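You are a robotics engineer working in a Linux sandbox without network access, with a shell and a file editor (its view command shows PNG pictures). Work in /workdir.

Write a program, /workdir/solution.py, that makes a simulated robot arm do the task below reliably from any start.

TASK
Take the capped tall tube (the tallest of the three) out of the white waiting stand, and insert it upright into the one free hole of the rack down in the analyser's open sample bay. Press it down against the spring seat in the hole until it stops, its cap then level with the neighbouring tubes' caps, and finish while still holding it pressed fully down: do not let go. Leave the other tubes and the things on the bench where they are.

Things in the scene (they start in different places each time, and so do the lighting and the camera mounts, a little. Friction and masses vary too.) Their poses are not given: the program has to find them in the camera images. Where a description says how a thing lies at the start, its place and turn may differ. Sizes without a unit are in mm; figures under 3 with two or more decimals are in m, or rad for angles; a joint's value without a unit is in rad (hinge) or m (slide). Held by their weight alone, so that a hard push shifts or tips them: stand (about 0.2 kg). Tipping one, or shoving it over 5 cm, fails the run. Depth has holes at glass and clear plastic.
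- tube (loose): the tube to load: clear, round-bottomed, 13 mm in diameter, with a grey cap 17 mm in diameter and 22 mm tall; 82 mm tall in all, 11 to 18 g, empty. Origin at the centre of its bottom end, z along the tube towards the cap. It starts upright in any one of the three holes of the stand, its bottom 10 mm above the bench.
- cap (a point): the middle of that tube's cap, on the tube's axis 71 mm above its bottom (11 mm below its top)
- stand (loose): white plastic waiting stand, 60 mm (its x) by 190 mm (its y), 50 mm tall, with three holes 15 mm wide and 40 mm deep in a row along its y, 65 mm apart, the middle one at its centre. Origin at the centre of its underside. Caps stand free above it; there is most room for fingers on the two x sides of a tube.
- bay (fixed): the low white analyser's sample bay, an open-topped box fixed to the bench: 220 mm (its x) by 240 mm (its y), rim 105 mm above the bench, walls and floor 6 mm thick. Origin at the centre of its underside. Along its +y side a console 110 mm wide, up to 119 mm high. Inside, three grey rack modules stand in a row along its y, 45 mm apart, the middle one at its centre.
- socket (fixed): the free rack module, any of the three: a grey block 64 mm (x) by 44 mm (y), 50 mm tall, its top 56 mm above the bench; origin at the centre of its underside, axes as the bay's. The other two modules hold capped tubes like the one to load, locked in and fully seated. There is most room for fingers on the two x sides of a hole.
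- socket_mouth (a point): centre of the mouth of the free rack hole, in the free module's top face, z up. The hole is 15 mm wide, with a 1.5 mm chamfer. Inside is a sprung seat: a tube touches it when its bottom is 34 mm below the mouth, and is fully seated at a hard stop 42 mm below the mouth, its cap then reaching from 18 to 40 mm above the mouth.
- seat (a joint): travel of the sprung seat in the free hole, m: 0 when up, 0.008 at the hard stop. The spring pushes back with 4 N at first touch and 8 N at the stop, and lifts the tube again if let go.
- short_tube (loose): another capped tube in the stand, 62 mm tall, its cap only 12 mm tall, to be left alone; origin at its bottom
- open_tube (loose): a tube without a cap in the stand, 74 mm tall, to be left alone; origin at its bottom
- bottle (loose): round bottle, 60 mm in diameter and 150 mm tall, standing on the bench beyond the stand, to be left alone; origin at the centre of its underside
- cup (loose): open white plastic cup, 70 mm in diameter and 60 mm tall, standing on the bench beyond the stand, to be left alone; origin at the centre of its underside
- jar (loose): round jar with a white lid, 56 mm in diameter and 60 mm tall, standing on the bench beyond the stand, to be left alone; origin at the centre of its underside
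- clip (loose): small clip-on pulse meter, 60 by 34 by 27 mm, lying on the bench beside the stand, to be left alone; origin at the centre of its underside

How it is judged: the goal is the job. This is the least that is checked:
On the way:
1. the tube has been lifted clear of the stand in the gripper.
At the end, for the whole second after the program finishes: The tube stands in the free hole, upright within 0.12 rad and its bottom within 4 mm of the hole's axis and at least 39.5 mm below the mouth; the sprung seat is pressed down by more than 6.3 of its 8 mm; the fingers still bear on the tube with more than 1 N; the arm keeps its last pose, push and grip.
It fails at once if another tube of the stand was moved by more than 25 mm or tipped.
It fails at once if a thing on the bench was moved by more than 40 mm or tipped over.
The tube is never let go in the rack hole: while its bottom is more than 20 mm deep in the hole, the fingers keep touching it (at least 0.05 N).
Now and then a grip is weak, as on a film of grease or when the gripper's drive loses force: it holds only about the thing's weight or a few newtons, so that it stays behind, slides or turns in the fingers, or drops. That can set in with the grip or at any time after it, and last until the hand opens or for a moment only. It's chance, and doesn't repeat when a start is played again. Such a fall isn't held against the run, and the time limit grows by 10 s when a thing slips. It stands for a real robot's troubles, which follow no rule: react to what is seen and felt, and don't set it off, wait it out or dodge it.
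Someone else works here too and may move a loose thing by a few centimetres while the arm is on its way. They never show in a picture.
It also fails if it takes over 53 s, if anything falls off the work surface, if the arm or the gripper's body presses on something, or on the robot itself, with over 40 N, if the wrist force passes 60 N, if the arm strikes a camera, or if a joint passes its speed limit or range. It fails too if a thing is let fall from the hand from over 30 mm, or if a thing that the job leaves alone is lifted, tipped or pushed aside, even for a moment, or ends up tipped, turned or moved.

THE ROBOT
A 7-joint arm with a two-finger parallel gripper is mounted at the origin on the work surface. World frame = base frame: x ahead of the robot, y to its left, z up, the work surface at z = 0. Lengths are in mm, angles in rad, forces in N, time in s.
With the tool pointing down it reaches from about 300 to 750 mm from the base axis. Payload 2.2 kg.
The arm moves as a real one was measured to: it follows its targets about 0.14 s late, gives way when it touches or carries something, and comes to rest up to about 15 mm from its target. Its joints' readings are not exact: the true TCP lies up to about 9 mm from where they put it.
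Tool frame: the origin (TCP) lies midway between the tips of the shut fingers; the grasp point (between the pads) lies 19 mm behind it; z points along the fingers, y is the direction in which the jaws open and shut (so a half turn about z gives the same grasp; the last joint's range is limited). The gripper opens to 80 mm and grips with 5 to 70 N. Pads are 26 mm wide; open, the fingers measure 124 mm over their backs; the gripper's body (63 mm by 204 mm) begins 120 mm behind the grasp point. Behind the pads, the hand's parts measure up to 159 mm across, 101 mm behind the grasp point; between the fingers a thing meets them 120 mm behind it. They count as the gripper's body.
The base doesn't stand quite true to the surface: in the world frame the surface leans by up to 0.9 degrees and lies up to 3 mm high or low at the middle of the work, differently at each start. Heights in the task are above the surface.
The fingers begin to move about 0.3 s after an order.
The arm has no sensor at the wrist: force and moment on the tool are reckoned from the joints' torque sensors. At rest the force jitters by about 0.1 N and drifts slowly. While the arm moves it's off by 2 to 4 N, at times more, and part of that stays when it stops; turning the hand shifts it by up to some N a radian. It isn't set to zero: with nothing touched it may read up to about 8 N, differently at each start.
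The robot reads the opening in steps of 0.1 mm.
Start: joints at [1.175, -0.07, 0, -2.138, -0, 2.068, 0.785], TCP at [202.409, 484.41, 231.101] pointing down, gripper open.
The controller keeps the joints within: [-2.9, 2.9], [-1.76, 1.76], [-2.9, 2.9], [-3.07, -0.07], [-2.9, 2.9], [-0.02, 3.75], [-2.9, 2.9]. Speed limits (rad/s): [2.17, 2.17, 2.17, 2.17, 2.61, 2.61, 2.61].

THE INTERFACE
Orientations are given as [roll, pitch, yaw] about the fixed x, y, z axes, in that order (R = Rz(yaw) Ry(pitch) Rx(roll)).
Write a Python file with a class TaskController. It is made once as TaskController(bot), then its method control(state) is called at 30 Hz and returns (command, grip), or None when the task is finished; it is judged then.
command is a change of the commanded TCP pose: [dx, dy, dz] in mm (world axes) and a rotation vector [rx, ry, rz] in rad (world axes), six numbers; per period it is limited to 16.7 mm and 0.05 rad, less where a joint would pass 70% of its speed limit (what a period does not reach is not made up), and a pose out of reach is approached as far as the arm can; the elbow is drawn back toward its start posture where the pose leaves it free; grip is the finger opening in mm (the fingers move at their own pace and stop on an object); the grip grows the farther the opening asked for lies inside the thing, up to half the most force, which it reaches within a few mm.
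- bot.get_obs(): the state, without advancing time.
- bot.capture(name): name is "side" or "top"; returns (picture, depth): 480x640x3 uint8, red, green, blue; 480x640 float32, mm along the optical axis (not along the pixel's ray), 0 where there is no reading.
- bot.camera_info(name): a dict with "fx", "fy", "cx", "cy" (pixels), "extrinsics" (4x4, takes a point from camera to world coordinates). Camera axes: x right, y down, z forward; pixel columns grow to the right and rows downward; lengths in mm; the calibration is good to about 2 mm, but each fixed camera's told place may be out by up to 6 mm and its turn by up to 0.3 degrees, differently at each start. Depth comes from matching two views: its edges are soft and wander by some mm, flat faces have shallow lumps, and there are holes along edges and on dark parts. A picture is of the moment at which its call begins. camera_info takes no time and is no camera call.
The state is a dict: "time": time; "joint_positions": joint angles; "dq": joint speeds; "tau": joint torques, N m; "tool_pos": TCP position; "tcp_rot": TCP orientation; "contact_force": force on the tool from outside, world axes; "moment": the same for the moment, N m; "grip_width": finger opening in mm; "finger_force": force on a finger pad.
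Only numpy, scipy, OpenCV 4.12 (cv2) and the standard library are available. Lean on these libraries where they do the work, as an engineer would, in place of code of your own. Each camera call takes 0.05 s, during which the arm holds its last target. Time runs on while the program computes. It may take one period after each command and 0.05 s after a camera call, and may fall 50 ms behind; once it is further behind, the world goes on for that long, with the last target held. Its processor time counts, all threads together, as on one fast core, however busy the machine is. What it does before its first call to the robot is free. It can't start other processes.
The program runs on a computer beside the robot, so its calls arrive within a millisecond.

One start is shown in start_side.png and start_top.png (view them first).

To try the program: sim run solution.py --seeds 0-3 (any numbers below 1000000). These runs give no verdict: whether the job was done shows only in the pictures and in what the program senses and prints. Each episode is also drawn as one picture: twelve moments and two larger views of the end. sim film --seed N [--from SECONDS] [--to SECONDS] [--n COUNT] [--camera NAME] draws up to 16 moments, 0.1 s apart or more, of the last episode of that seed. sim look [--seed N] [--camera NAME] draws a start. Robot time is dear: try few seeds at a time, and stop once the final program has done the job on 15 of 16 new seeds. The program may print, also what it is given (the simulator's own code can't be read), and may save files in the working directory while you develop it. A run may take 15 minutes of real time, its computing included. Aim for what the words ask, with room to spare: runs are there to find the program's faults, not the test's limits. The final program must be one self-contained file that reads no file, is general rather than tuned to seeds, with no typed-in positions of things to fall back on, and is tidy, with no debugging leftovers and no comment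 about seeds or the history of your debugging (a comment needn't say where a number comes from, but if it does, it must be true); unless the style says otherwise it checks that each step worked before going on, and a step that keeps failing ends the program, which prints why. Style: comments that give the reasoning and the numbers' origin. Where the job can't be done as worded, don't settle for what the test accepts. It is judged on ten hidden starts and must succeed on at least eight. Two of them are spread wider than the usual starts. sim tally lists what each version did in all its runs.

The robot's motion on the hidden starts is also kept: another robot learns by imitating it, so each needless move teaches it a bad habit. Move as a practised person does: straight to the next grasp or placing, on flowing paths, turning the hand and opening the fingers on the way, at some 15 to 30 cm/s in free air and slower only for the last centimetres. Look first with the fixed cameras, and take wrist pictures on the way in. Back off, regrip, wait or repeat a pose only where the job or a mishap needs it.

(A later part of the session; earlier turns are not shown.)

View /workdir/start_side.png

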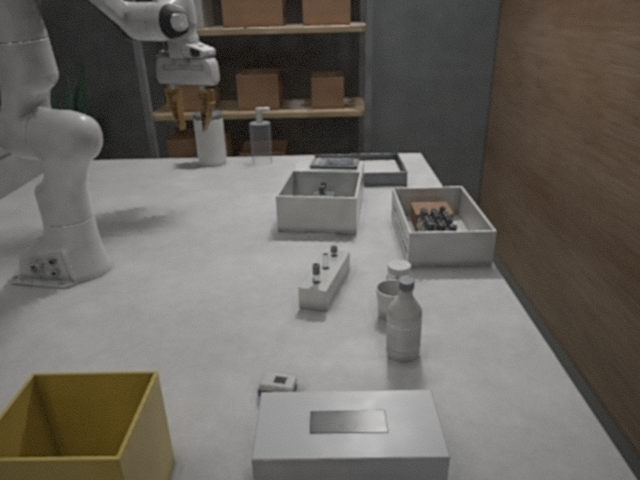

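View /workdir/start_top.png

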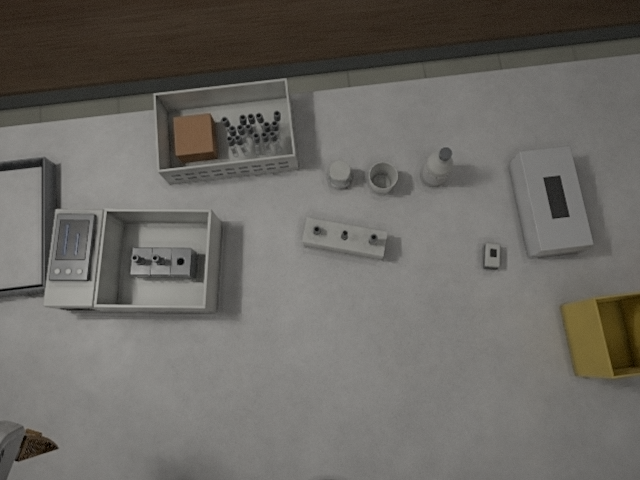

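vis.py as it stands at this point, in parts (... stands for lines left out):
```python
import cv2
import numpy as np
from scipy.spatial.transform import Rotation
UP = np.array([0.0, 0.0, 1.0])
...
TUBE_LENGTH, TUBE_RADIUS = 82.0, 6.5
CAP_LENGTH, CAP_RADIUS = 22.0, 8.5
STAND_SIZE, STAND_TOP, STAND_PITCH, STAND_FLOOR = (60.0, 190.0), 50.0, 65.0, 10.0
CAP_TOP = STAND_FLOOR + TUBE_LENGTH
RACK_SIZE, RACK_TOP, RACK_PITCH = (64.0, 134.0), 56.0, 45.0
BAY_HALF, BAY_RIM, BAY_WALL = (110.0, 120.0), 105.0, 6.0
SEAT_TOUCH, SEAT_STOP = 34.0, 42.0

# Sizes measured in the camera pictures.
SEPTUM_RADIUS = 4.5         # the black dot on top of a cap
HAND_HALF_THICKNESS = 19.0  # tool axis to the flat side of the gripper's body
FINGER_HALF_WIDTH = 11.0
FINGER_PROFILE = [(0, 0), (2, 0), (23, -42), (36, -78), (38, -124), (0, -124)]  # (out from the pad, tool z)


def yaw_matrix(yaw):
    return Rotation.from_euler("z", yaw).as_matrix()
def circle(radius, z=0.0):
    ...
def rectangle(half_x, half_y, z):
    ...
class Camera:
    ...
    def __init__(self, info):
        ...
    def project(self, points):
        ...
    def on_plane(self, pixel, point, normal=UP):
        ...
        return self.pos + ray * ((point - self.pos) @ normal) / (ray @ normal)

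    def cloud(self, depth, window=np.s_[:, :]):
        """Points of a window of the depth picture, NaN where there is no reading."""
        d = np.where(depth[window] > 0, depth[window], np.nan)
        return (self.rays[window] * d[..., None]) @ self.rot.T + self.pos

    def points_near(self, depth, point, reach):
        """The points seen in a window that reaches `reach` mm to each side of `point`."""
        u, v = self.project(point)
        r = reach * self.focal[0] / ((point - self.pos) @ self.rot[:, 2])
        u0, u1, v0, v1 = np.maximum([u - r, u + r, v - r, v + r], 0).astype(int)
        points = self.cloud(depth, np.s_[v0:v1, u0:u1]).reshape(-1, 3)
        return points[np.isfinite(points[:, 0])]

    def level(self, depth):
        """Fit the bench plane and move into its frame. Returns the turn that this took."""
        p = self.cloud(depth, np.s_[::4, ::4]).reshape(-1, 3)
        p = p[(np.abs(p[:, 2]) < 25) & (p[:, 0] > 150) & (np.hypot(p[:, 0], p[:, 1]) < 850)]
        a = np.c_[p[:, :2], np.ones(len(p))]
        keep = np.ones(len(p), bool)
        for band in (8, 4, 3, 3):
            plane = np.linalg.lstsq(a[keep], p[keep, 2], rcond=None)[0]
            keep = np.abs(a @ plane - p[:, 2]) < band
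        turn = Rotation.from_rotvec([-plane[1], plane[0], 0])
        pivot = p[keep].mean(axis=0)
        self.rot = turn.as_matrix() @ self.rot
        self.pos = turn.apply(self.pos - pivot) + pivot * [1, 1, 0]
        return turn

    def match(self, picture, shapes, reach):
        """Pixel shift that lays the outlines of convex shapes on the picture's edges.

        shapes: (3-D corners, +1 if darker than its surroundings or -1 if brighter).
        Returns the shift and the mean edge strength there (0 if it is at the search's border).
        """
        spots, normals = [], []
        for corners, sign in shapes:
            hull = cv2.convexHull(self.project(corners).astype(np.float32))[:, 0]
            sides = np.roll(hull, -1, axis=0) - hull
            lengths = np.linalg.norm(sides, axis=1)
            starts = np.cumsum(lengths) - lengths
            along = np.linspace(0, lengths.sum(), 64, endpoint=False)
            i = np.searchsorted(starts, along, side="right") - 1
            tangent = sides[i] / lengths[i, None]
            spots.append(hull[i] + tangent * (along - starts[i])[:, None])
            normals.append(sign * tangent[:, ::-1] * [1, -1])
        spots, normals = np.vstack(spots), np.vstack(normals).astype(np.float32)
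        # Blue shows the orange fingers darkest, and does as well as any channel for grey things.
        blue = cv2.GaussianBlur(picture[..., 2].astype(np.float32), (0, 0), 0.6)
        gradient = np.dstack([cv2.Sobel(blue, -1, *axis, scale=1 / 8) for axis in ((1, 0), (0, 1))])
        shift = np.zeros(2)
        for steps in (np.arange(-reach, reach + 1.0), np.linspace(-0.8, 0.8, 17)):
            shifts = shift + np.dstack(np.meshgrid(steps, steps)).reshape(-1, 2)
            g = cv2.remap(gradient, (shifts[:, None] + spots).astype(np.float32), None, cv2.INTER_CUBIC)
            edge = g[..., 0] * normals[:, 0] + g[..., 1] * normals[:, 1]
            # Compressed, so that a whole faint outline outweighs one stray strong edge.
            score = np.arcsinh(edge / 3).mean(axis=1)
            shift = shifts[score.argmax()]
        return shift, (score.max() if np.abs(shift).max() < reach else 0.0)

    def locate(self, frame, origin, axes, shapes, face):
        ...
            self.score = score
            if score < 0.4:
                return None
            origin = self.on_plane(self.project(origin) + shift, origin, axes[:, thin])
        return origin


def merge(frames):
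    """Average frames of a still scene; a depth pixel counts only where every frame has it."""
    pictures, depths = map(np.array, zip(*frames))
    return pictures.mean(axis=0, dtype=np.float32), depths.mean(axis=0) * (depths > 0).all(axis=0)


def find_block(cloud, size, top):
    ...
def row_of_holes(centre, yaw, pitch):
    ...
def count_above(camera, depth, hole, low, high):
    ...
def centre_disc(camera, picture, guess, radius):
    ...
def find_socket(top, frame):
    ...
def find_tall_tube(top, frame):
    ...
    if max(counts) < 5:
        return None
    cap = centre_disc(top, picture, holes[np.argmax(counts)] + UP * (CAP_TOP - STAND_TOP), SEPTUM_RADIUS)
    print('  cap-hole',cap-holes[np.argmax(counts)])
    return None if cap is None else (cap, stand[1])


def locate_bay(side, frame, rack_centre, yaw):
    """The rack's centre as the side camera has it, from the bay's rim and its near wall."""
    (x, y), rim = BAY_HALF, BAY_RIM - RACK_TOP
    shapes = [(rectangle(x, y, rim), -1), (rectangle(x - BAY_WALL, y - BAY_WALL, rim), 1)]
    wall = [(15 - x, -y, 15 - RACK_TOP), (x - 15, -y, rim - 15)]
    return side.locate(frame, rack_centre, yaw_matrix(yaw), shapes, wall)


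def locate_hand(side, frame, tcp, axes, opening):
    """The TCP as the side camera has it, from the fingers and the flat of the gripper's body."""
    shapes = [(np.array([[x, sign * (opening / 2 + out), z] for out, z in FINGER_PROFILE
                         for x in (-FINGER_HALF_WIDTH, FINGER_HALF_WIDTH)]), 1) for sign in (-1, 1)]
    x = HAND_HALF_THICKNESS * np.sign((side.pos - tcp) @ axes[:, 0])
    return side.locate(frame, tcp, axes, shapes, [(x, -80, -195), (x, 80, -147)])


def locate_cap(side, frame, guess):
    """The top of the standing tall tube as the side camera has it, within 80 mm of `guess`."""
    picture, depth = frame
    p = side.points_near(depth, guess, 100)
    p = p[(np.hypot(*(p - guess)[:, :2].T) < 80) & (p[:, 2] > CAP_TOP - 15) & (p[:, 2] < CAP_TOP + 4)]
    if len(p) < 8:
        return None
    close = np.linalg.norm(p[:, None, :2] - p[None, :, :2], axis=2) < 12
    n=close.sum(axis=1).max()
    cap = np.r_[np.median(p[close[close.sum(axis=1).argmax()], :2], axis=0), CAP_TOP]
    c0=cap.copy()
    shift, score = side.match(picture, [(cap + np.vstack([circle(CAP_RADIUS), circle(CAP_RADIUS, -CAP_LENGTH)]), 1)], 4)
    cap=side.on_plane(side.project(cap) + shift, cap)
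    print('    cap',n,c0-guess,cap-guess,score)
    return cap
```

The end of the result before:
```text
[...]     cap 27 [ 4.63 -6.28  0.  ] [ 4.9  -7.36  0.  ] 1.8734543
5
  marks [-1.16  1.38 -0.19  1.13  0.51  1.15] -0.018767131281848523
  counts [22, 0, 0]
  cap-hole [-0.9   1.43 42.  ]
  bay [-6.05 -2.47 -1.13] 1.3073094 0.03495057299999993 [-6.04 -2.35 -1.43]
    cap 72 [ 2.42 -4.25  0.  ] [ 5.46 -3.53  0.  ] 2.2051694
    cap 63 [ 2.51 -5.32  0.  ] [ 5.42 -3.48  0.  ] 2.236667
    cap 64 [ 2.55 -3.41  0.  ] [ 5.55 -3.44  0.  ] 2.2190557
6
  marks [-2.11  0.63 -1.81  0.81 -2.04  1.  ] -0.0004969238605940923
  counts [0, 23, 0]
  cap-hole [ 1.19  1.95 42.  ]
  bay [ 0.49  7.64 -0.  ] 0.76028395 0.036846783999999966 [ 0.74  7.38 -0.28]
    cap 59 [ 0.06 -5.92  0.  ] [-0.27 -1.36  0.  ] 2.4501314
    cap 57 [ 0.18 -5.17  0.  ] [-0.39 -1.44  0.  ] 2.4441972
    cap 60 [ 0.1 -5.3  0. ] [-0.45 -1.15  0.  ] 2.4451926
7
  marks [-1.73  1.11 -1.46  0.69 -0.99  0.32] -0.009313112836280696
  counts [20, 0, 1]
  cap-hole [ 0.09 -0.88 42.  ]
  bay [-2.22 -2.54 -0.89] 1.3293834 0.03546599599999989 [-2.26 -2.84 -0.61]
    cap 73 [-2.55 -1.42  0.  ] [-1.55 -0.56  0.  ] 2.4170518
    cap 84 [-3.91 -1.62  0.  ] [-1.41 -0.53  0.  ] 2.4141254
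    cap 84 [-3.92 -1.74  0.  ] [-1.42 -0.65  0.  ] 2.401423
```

```bash
cd /workdir; cat > t2.py <<'E'
from vis import *
import pickle,time,io,contextlib
np.set_printoptions(precision=2,suppress=True,linewidth=200)
om=Camera.match
def mm(self,picture,shapes,reach):
    r=om(self,picture,shapes,reach);self.last=(picture,shapes,r[0]);return r
Camera.match=mm
def draw(cam,w=70,h=80,k=6):
    pic,shapes,sh=cam.last;P=[cam.project(c)+sh for c,_ in shapes];a=np.vstack(P);o=((a.min(0)+a.max(0))/2-[w/2,h/2]).astype(int)
    im=cv2.resize(cv2.convertScaleAbs(pic[o[1]:o[1]+h,o[0]:o[0]+w,::-1].astype('f4'),alpha=1.2),None,fx=k,fy=k,interpolation=cv2.INTER_CUBIC)
    for p in P:cv2.polylines(im,[np.round((cv2.convexHull(p.astype('f4'))-o+.5)*k-.5).astype('i4')],True,(0,255,0))
    return im
if __name__=='__main__':
  A=[];B=[]
  for i in range(8):
    D=pickle.load(open(f'data/start{i}.pkl','rb'))
    top,side=Camera(D['top_i']),Camera(D['side_i']);ft,fs=merge(D['top'][:2]),merge(D['side'][:2])
    top.level(ft[1]);T=side.level(fs[1])
    m,c,yaw=find_socket(top,ft)
    b=locate_bay(side,fs,c,yaw);B.append(draw(side,130,80,5))
    if i<3:
        x=pickle.load(open('data/ex_%d.pkl'%(319243,333032,312966)[i],'rb'));r=[]
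        for j in(5,7,27,31):
            d=pickle.load(open(x['shots'][j],'rb'));st=d['side_st'];p=T.apply(st['tool_pos']-[500,0,0])+[500,0,0]
            locate_hand(side,d['side'],p,(T*Rotation.from_euler('xyz',st['tcp_rot'])).as_matrix(),st['grip_width']);r.append(draw(side,95,110,5))
        A.append(np.hstack(r))
  cv2.imwrite('a.png',np.vstack(A));cv2.imwrite('b.png',np.vstack([np.hstack(B[i:i+2]) for i in(0,2,4,6)]))
E
python3 t2.py >/dev/null
```

View /workdir/a.png

View /workdir/b.png

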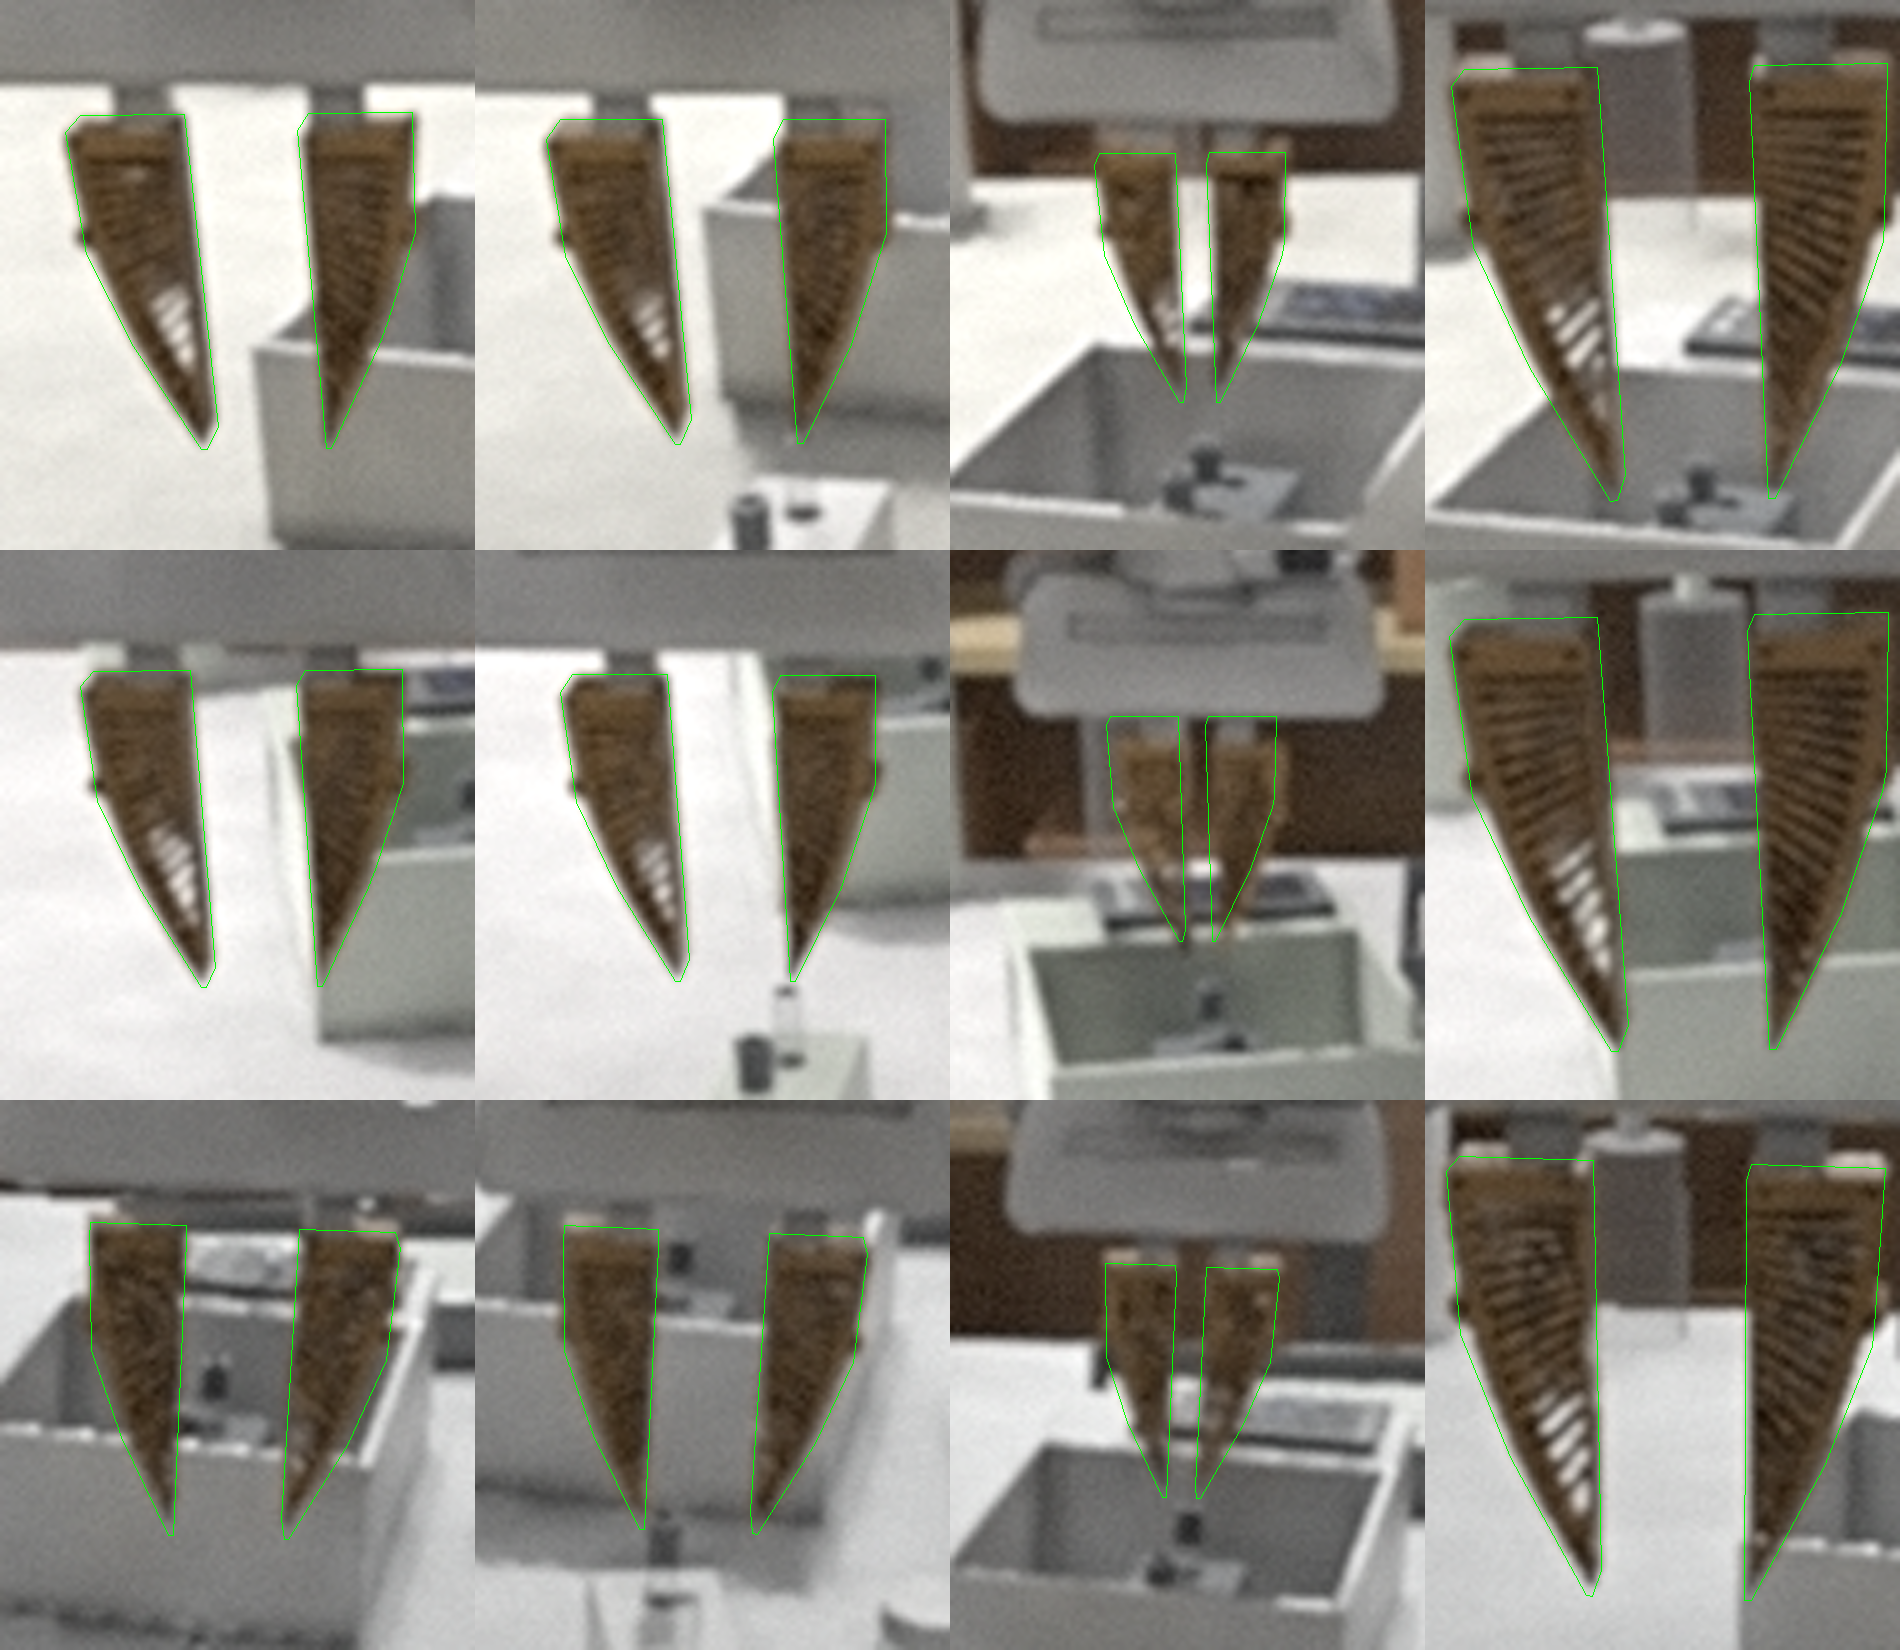

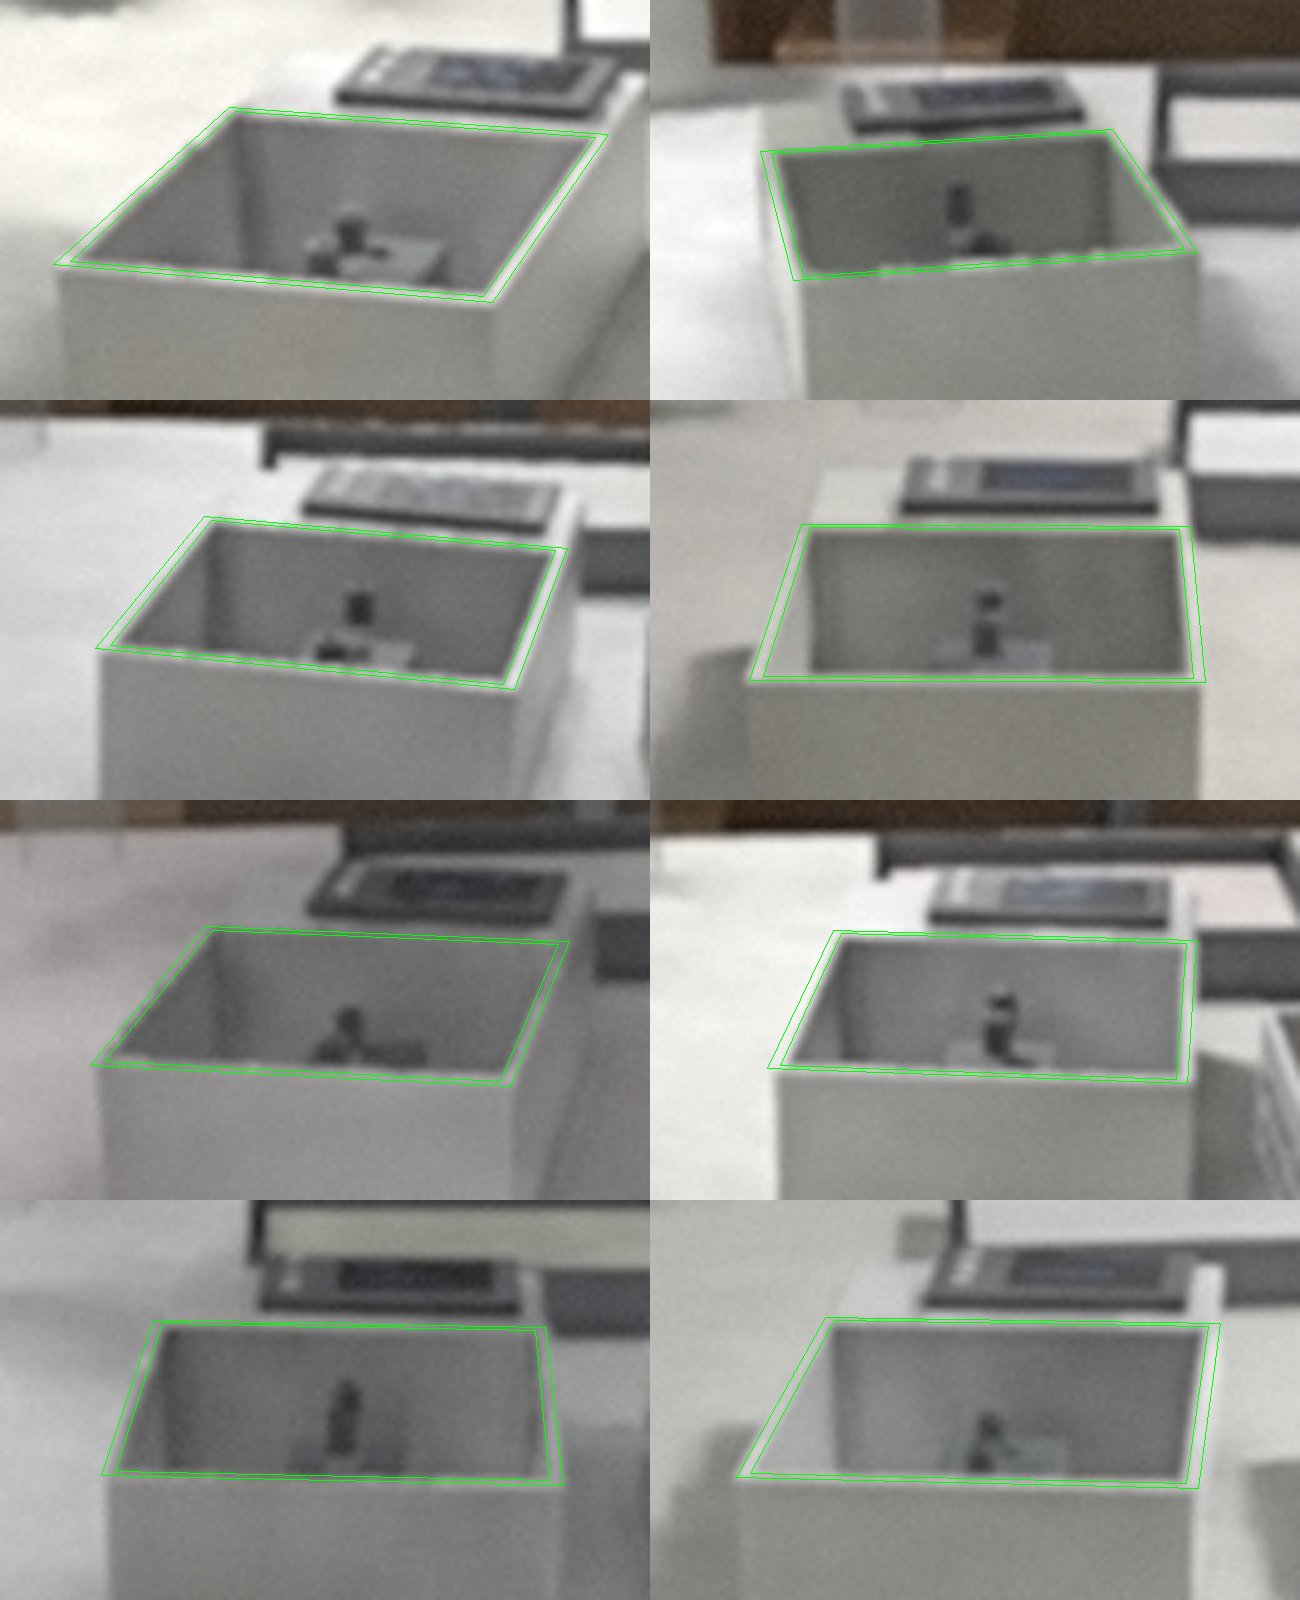

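```bash
cd /workdir; python3 - <<'E'
s=open('vis.py').read()
a=s.index("    def match(");b=s.index("def merge(")
s=s[:a]+'''    def match(self, picture, shapes, reach, rows=True):
        """Pixel shift that lays the outlines of convex shapes on the picture's edges.

        shapes: (3-D corners, +1 if darker than the surroundings, -1 if brighter, 0 if either).
        With rows=False the shift is sideways only. Returns the shift and the mean edge
        strength there, which is 0 if the best shift is at the border of the search.
        """
        spots, normals, signs = [], [], []
        for corners, sign in shapes:
            hull = cv2.convexHull(self.project(corners).astype(np.float32))[:, 0]
            sides = np.roll(hull, -1, axis=0) - hull
            lengths = np.linalg.norm(sides, axis=1)
            starts = np.cumsum(lengths) - lengths
            along = np.linspace(0, lengths.sum(), 64, endpoint=False)
            i = np.searchsorted(starts, along, side="right") - 1
            tangent = sides[i] / lengths[i, None]
            spots.append(hull[i] + tangent * (along - starts[i])[:, None])
            normals.append(tangent[:, ::-1] * [1, -1])
            signs += [sign] * len(along)
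        spots, normals, signs = np.vstack(spots), np.vstack(normals), np.array(signs, np.float32)
        smooth = cv2.GaussianBlur(picture.astype(np.float32), (0, 0), 0.6)
        gradients = [cv2.Sobel(smooth, -1, *axis, scale=1 / 8) for axis in ((1, 0), (0, 1))]
        shift = np.zeros(2)
        for steps in (np.arange(-reach, reach + 1.0), np.linspace(-0.75, 0.75, 7), np.linspace(-0.16, 0.16, 5)):
            shifts = shift + np.dstack(np.meshgrid(steps, steps if rows else 0)).reshape(-1, 2)
            at = (shifts[:, None] + spots).astype(np.float32)
            across = sum(np.atleast_3d(cv2.remap(g, at, None, cv2.INTER_CUBIC)) * n[:, None]
                         for g, n in zip(gradients, normals.T))
            edge = np.where(signs == 0, np.abs(across).mean(axis=2), signs * across.mean(axis=2))
            # Compressed, so that a whole faint outline outweighs one stray strong edge.
            score = np.arcsinh(edge / 3).mean(axis=1)
            shift = shifts[score.argmax()]
        self.score = score.max()
        return shift, (score.max() if np.abs(shift).max() < reach + 0.5 else 0.0)


def face_offset(local, low, high):
    """How far the depth points lie off a flat face, given by two corners in the points' axes."""
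    low, high = np.array(low, float), np.array(high, float)
    normal = 1.0 * (low == high)
    offset = 0.0
    for slack in (28, 10):
        shifted = local - offset * normal
        inside = np.all((shifted > low - slack * normal) & (shifted < high + slack * normal), axis=1)
        if inside.sum() < 100:
            return None
        offset = np.median((local[inside] - low) @ normal)
    return offset


'''+s[b:]
a=s.index("def locate_bay(");b=s.index("def locate_cap(")
s=s[:a]+'''def cap_shape(top):
    return top + np.vstack([circle(CAP_RADIUS), circle(CAP_RADIUS, -CAP_LENGTH)]), 1


def locate_bay(side, frame, mouth, rack_centre, yaw, mode=0):
    """Shift from the top camera's bay to the side camera's, or None.

    Range comes from the depth of the near wall, whose size averages the depth lumps out;
    bearing from colour edges, which do not wander: the rim and the two seated caps.
    """
    picture, depth = frame
    axes = yaw_matrix(yaw)
    (x, y), rim = BAY_HALF, BAY_RIM - RACK_TOP
    local = (side.points_near(depth, rack_centre - y * axes[:, 1], 130) - rack_centre) @ axes
    offset = face_offset(local, (20 - x, -y, 15 - RACK_TOP), (x - 20, -y, rim - 15))
    if offset is None:
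        return None
    moved = offset * axes[:, 1]
    centre = rack_centre + moved
    shapes = [(centre + rectangle(x - BAY_WALL, y - BAY_WALL, rim) @ axes.T, 1)]
    shapes += [cap_shape(hole + moved + UP * (TUBE_LENGTH - SEAT_STOP))
               for hole in row_of_holes(rack_centre, yaw, RACK_PITCH) if np.linalg.norm(hole - mouth) > 20]
    if mode==1: shapes=shapes[:1]
    if mode==2: shapes=shapes[1:]
    shift, score = side.match(picture, shapes, 8, rows=False)
    if score < 0.3:
        return None
    return (side.on_plane(side.project(centre) + shift, centre, axes[:, 1]) - rack_centre) * [1, 1, 0]


def hand_shapes(opening):
    """Corners of the two fingers and of the gripper's body, in the tool frame."""
    fingers = [np.array([[sx * half, sy * (opening / 2 + out), z] for half, out, z in FINGER_CORNERS
                         for sx in (-1, 1)]) for sy in (-1, 1)]
    return fingers + [np.array([[sx * half, y, z] for half, y, z in BODY_CORNERS for sx in (-1, 1)])]


def locate_hand(side, frame, tcp, axes, opening):
    """The TCP as the side camera has it, or None.

    Range comes from the depth of the body's flat side. The depth silhouette gives a first
    bearing whatever the background, and colour edges sharpen it; sideways the fingers have
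    the last word, being nearest to the tube.
    """
    picture, depth = frame
    window = side.window(tcp - 110 * axes[:, 2], 160)
    local = (side.cloud(depth, window) - tcp) @ axes
    x = BODY_HALF_THICKNESS * np.sign((side.pos - tcp) @ axes[:, 0])
    offset = face_offset(local.reshape(-1, 3), (x, -80, -192), (x, 80, -147))
    if offset is None:
        return None
    tcp = tcp + offset * axes[:, 0]
    silhouette = np.zeros(depth.shape, np.float32)
    silhouette[window] = 60 * (np.abs(local[..., 0] - offset) < 40) + 30 * (depth[window] == 0)
    parts = hand_shapes(opening)
    for image, sign, count, reach, rows in ((silhouette, -1, 3, 11, True), (picture, 0, 3, 2, True),
                                            (picture, 0, 2, 1, False)):
        shift, score = side.match(image, [(tcp + c @ axes.T, sign) for c in parts[:count]], reach, rows)
        if score < 0.4:
            return None
        tcp = side.on_plane(side.project(tcp) + shift, tcp, axes[:, 0])
        side.trace=getattr(side,'trace',[])[-2:]+[tcp]
    return tcp


'''+s[b:]
a=s.index("    def points_near(");b=s.index("    def level(")
s=s[:a]+'''    def window(self, point, reach):
        """The part of the picture that reaches `reach` mm to each side of `point`."""
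        u, v = self.project(point)
        r = reach * self.focal[0] / ((point - self.pos) @ self.rot[:, 2])
        u0, u1, v0, v1 = np.maximum([u - r, u + r, v - r, v + r], 0).astype(int)
        return np.s_[v0:v1, u0:u1]

    def points_near(self, depth, point, reach):
        points = self.cloud(depth, self.window(point, reach)).reshape(-1, 3)
        return points[np.isfinite(points[:, 0])]

'''+s[b:]
a=s.index("HAND_HALF_T");b=s.index("\n\ndef yaw_m")
s=s[:a]+'''BODY_HALF_THICKNESS = 19.0  # tool axis to the flat side of the gripper's body
FINGER_CORNERS = [(7, 0, 0), (7, 2, 0), (11, 34, -76), (12, 38, -118), (12, 0, -118)]
BODY_CORNERS = [(17, -94, -139), (17, 94, -139), (14, -100, -149), (14, 100, -149), (14, -92, -200), (14, 92, -200)]
'''+s[b:]
open('vis.py','w').write(s)
E
cat > t3.py <<'E'
import vis
from t2 import *
S=[]
for i in range(8):
    D=pickle.load(open(f'data/start{i}.pkl','rb'))
    top,side=Camera(D['top_i']),Camera(D['side_i']);ft,fs=merge(D['top'][:2]),merge(D['side'][:2])
    top.level(ft[1]);T=side.level(fs[1])
    with contextlib.redirect_stdout(io.StringIO()):
        m,c,yaw=find_socket(top,ft);cap,sy=find_tall_tube(top,ft);cs=locate_cap(side,fs,cap)
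    print(i,[(locate_bay(side,fs,m,c,yaw,k),round(float(side.score),2)) for k in range(3)],cs-cap)
    if i<3:
        x=pickle.load(open('data/ex_%d.pkl'%(319243,333032,312966)[i],'rb'))
        for j in(1,3,5,7,15,23,25,27,31,33):
            d=pickle.load(open(x['shots'][j],'rb'));st=d['side_st'];p=T.apply(st['tool_pos']-[500,0,0])+[500,0,0]
            sm=cv2.GaussianBlur(d['side'][0].astype('f4'),(0,0),.6)
            S.append([side,d['side'],p,(T*Rotation.from_euler('xyz',st['tcp_rot'])).as_matrix(),st['grip_width']])
def setp(v):
    vis.FINGER_CORNERS=[(v[0],v[1],0),(v[0],v[2],0),(v[3],v[4],-76),(v[5],v[6],v[7]),(v[5],v[8],v[7])]
    vis.BODY_CORNERS=[(v[9],-94,v[10]),(v[9],94,v[10]),(v[11],v[12],-149),(v[11],v[13],-149),(v[11],v[14],v[16]),(v[11],v[15],v[16])]
v=np.array([7,0,2,11,34,12,38,-118,0,17,-139,14,-100,100,-92,92,-200.])
from scipy.optimize import minimize
G=[[cv2.Sobel(cv2.GaussianBlur(s[1][0].astype('f4'),(0,0),.6),-1,*a,scale=1/8) for a in((1,0),(0,1))] for s in S]
sh=np.dstack(np.meshgrid(*[np.linspace(-.6,.6,5)]*2)).reshape(-1,2)
def sc(v,P):
    setp(v);t=0
    for s,g,p in zip(S,G,P):
        if p is None:continue
        tot=0
        for c in hand_shapes(s[4]):
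            h=cv2.convexHull(s[0].project(p+c@s[3].T).astype('f4'))[:,0];sd=np.roll(h,-1,0)-h;L=np.linalg.norm(sd,axis=1);st=np.cumsum(L)-L
            al=np.linspace(0,L.sum(),128,endpoint=False);i=np.searchsorted(st,al,side='right')-1;tg=sd[i]/L[i,None];at=(sh[:,None]+h[i]+tg*(al-st[i])[:,None]).astype('f4')
            tot=tot+np.arcsinh(abs(cv2.remap(g[0],at,None,2)*tg[:,1:]-cv2.remap(g[1],at,None,2)*tg[:,:1]).mean(2)/3).mean(1)
        t+=tot.max()
    return t
for it,step in enumerate((1,1,.5,.3)):
    setp(v);P=[locate_hand(*s) for s in S];b=sc(v,P)
    for rep in range(2):
      for k in range(len(v)):
        for d in(step,-step):
            w=v.copy();w[k]+=d;c=sc(w,P)
            if c>b:v,b=w,c;break
    print(b,v)
setp(v);print(np.round(vis.FINGER_CORNERS,1).tolist(),np.round(vis.BODY_CORNERS,1).tolist());A=[]
for s in S:
    t=time.process_time();r=locate_hand(*s);print(s[2].round(),None if r is None else [a-s[2] for a in s[0].trace],'%.2f %.3f'%(s[0].score,time.process_time()-t))
    if r is not None:s[0].last=(s[1][0],[(r+c@s[3].T,0) for c in hand_shapes(s[4])],0)
    try:A.append(draw(s[0],120,130,4))
    except:A.append(A[-1])
cv2.imwrite('a.png',np.vstack([np.hstack([A[i+j] for j in(3,6,7)]) for i in(0,10,20)]))
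E
OMP_NUM_THREADS=1 python3 t3.py
```

View /workdir/a.png

```text
Traceback (most recent call last):
  File "/workdir/t3.py", line 10, in <module>
    print(i,[(locate_bay(side,fs,m,c,yaw,k),round(float(side.score),2)) for k in range(3)],cs-cap)
              ~~~~~~~~~~^^^^^^^^^^^^^^^^^^^
  File "/workdir/vis.py", line 239, in locate_bay
    shift, score = side.match(picture, shapes, 8, rows=False)
                   ~~~~~~~~~~^^^^^^^^^^^^^^^^^^^^^^^^^^^^^^^^
TypeError: mm() got an unexpected keyword argument 'rows'
```

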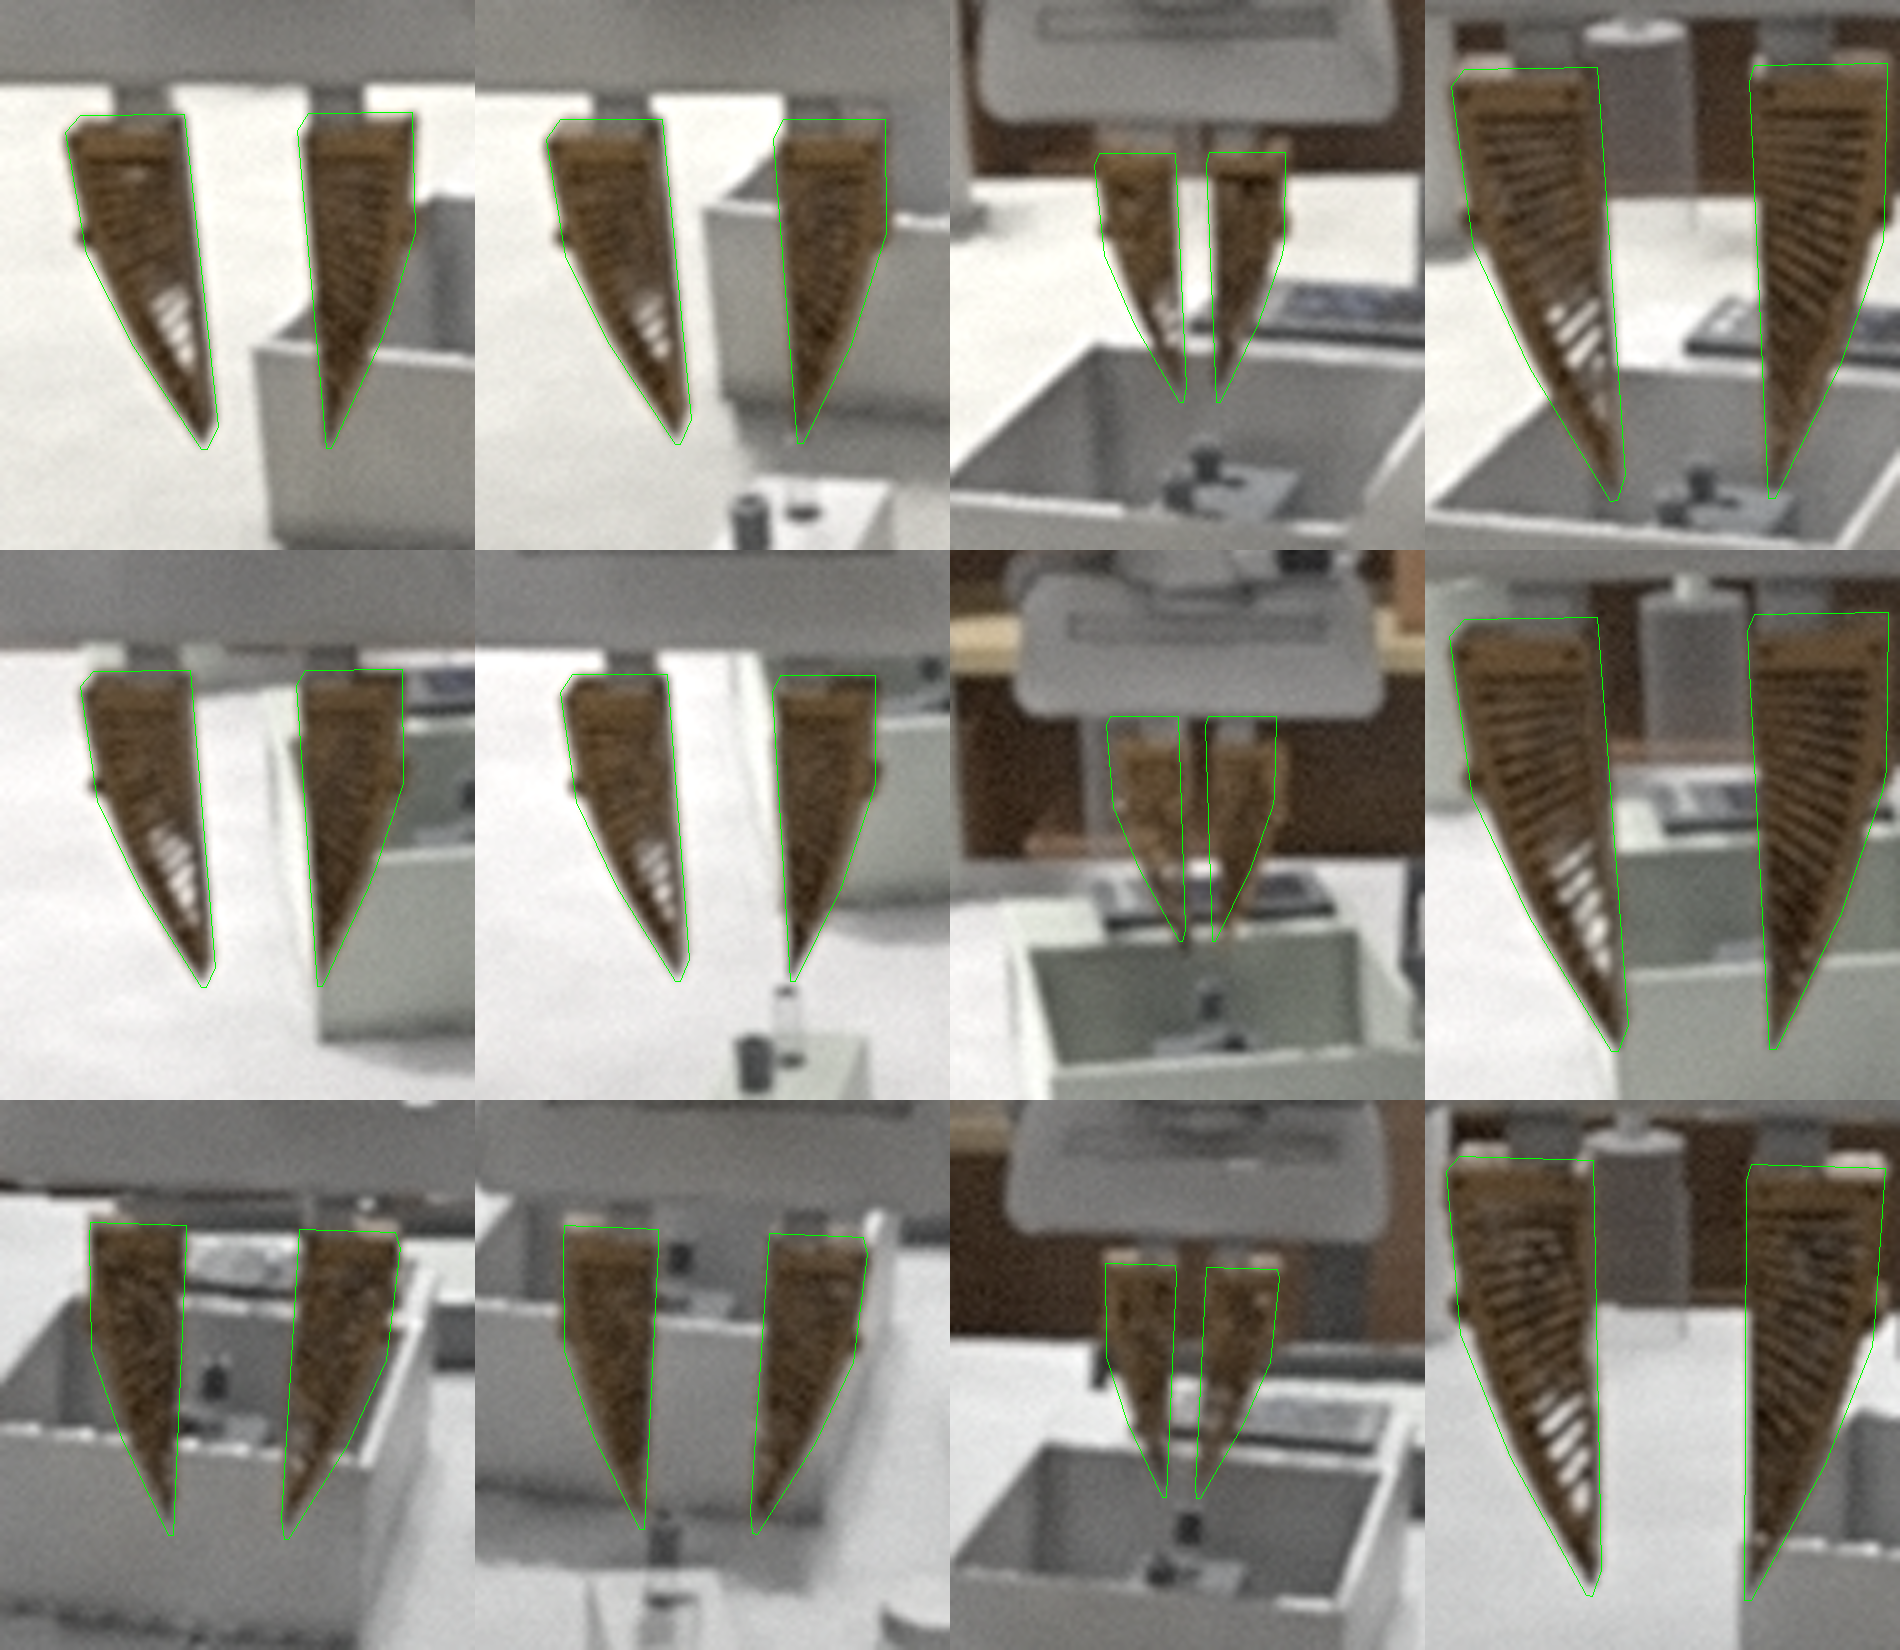

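```bash
cd /workdir; sed -i 's/def mm(self,picture,shapes,reach)/def mm(self,picture,shapes,reach,rows=True)/; s/om(self,picture,shapes,reach)/om(self,picture,shapes,reach,rows)/' t2.py; OMP_NUM_THREADS=1 python3 t3.py
```

```text
0 [(array([-3.06,  0.95, -0.  ]), 1.39), (array([-3.97,  1.17, -0.  ]), 2.64), (array([-2.39,  0.78, -0.  ]), 0.77)] [-1.6  -1.53  0.  ]
1 [(array([  3.49, -12.02,  -0.  ]), 1.18), (array([  1.56, -12.45,   0.  ]), 1.74), (array([  4.44, -11.8 ,  -0.  ]), 0.94)] [  3.22 -12.17   0.  ]
2 [(array([ 2.84, -0.41,  0.  ]), 1.33), (array([ 1.69, -0.17,  0.  ]), 2.54), (array([ 3.99, -0.65,  0.  ]), 0.76)] [ 2.09 -1.7   0.  ]
3 [(array([3.65, 7.78, 0.  ]), 1.1), (array([5.19, 7.84, 0.  ]), 2.16), (array([2.99, 7.75, 0.  ]), 0.59)] [3.4  5.76 0.  ]
4 [(array([-1.63, -1.89, -0.  ]), 1.07), (array([-1.63, -1.89, -0.  ]), 1.42), (array([-1.63, -1.89, -0.  ]), 0.9)] [ 1.68 -7.76 -0.  ]
5 [(array([-4.85, -2.44, -0.  ]), 1.33), (array([-6.3 , -2.26, -0.  ]), 2.09), (array([-4.63, -2.47, -0.  ]), 0.96)] [-0.5  -6.12  0.  ]
6 [(array([1.36, 7.72, 0.  ]), 1.59), (array([0.49, 7.77, 0.  ]), 1.9), (array([1.6, 7.7, 0. ]), 1.44)] [0.36 6.54 0.  ]
7 [(array([-3.86, -2.42, -0.  ]), 0.95), (array([-2.14, -2.66, -0.  ]), 2.0), (array([-5.16, -2.24, -0.  ]), 0.49)] [-3.72 -3.3   0.  ]
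168.65837 [   9.    0.    4.   13.   36.   13.   39. -117.    1.   18. -139.   16. -101.  102.  -93.   94. -202.]
171.92079 [  11.    0.    4.   12.   36.   13.   39. -115.    1.   18. -138.   18. -100.  102.  -92.   94. -204.]
167.05878 [  11.5    0.     4.5   12.5   36.5   13.    38.5 -115.     1.    18.  -137.5   18.  -100.5  102.5  -91.    94.  -204. ]
155.0445 [  11.5    0.3    4.5   12.5   36.5   13.    38.5 -114.7    1.    17.4 -137.2   17.7 -100.8  102.5  -90.7   93.7 -204. ]
[[11.5, 0.3, 0.0], [11.5, 4.5, 0.0], [12.5, 36.5, -76.0], [13.0, 38.5, -114.7], [13.0, 1.0, -114.7]] [[17.4, -94.0, -137.2], [17.4, 94.0, -137.2], [17.7, -100.8, -149.0], [17.7, 102.5, -149.0], [17.7, -90.7, -204.0], [17.7, 93.7, -204.0]]
[451. 138. 197.] None 1.93 0.012
[424. -44. 178.] [array([-3.21,  6.41,  0.84]), array([-2.94,  6.3 , -3.42]), array([-3.11,  6.3 , -3.42])] 2.62 0.015
[ 380. -221.  181.] [array([-2.37,  5.81, -1.97]), array([-0.78,  5.81, -1.8 ]), array([-0.78,  5.81, -1.8 ])] 2.92 0.017
[ 384. -225.  127.] [array([0.58, 4.8 , 0.81]), array([-0.98,  4.75, -2.21]), array([-0.98,  4.75, -2.21])] 2.58 0.016
[ 389. -218.  128.] [array([-2.76,  5.04, -0.06]), array([-0.91,  5.01, -1.17]), array([-1.06,  5.01, -1.16])] 2.60 0.016
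[ 387. -226.  198.] [array([-0.88,  6.  ,  0.21]), array([-0.45,  5.9 , -3.83]), array([-0.45,  5.9 , -3.83])] 2.88 0.016
[451. 139. 197.] [array([-7.08,  7.13,  1.84]), array([-4.24,  7.16, -3.83]), array([-4.24,  7.16, -3.83])] 1.89 0.014
[456. 141. 132.] [array([-7.95,  5.91,  0.13]), array([-4.55,  5.95, -4.67]), array([-4.76,  5.95, -4.67])] 2.50 0.015
[ 498. -393.  300.] [array([ 2.3 ,  5.93, -1.98]), array([ 2.92,  5.89, -4.66]), array([ 2.92,  5.89, -4.66])] 2.13 0.018
[ 500. -392.  300.] [array([ 1.91,  7.98, -2.63]), array([ 2.55,  7.4 , -5.92]), array([ 2.42,  7.53, -5.97])] 2.17 0.018
[454. 323. 197.] [array([-1.04, -1.81, -2.86]), array([-4.1 , -1.78, -2.61]), array([-4.1 , -1.78, -2.61])] 1.64 0.014
[441.  89. 175.] [array([-5.19, -0.74, -1.94]), array([-1.7 , -0.78, -1.71]), array([-1.89, -0.78, -1.71])] 1.75 0.015
[ 414. -152.  178.] [array([-3.24,  0.57, -3.11]), array([ 0.59,  0.56, -1.28]), array([ 0.43,  0.56, -1.28])] 2.75 0.015
[ 416. -153.  124.] [array([-1.87,  0.38,  0.54]), array([ 0.3 ,  0.36, -0.57]), array([ 0.13,  0.36, -0.57])] 2.85 0.015
[ 420. -146.  125.] [array([1.35, 0.11, 2.09]), array([ 0.17,  0.08, -0.36]), array([ 0.17,  0.08, -0.36])] 2.81 0.014
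[ 419. -155.  194.] [array([1.75, 0.85, 0.88]), array([ 0.69,  0.81, -2.7 ]), array([ 0.69,  0.81, -2.7 ])] 2.68 0.014
[455. 325. 197.] [array([-7.51, -2.67,  1.18]), array([-3.15, -2.58, -2.44]), array([-3.15, -2.58, -2.44])] 1.50 0.014
[458. 327. 131.] [array([-6.54, -1.68, -1.24]), array([-2.95, -1.64, -2.26]), array([-2.95, -1.64, -2.26])] 1.52 0.014
[ 495. -396.  295.] None 1.92 0.015
[ 497. -395.  295.] None 1.89 0.015
[618. 263. 193.] [array([4.02, 6.91, 3.51]), array([ 0.99,  6.89, -1.22]), array([ 1.21,  6.88, -1.22])] 1.11 0.014
[627.  68. 172.] [array([2.91, 8.02, 3.59]), array([ 2.1 ,  7.99, -1.47]), array([ 2.29,  7.98, -1.46])] 1.85 0.016
[ 618. -129.  177.] [array([3.88, 8.68, 2.79]), array([ 3.87,  8.65, -1.07]), array([ 4.05,  8.65, -1.07])] 2.17 0.017
[ 622. -130.  122.] [array([2.74, 8.32, 1.96]), array([ 3.88,  8.31, -0.5 ]), array([ 4.05,  8.31, -0.49])] 2.14 0.015
[ 624. -123.  122.] [array([2.99, 8.06, 1.8 ]), array([ 3.78,  8.07, -0.69]), array([ 3.95,  8.07, -0.69])] 2.12 0.016
[ 625. -129.  197.] None 1.99 0.014
[618. 261. 193.] [array([-6.29,  6.32,  3.11]), array([ 0.18,  6.38, -0.02]), array([-0.96,  6.36, -0.04])] 1.00 0.016
[622. 259. 127.] [array([3.26, 7.32, 3.76]), array([ 0.44,  7.21, -1.11]), array([ 0.44,  7.21, -1.11])] 1.76 0.017
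[ 501. -393.  301.] None 2.10 0.015
[ 502. -392.  300.] [array([7.6 , 6.75, 1.37]), array([ 6.86,  7.45, -2.37]), array([ 6.73,  7.58, -2.42])] 2.44 0.019
```

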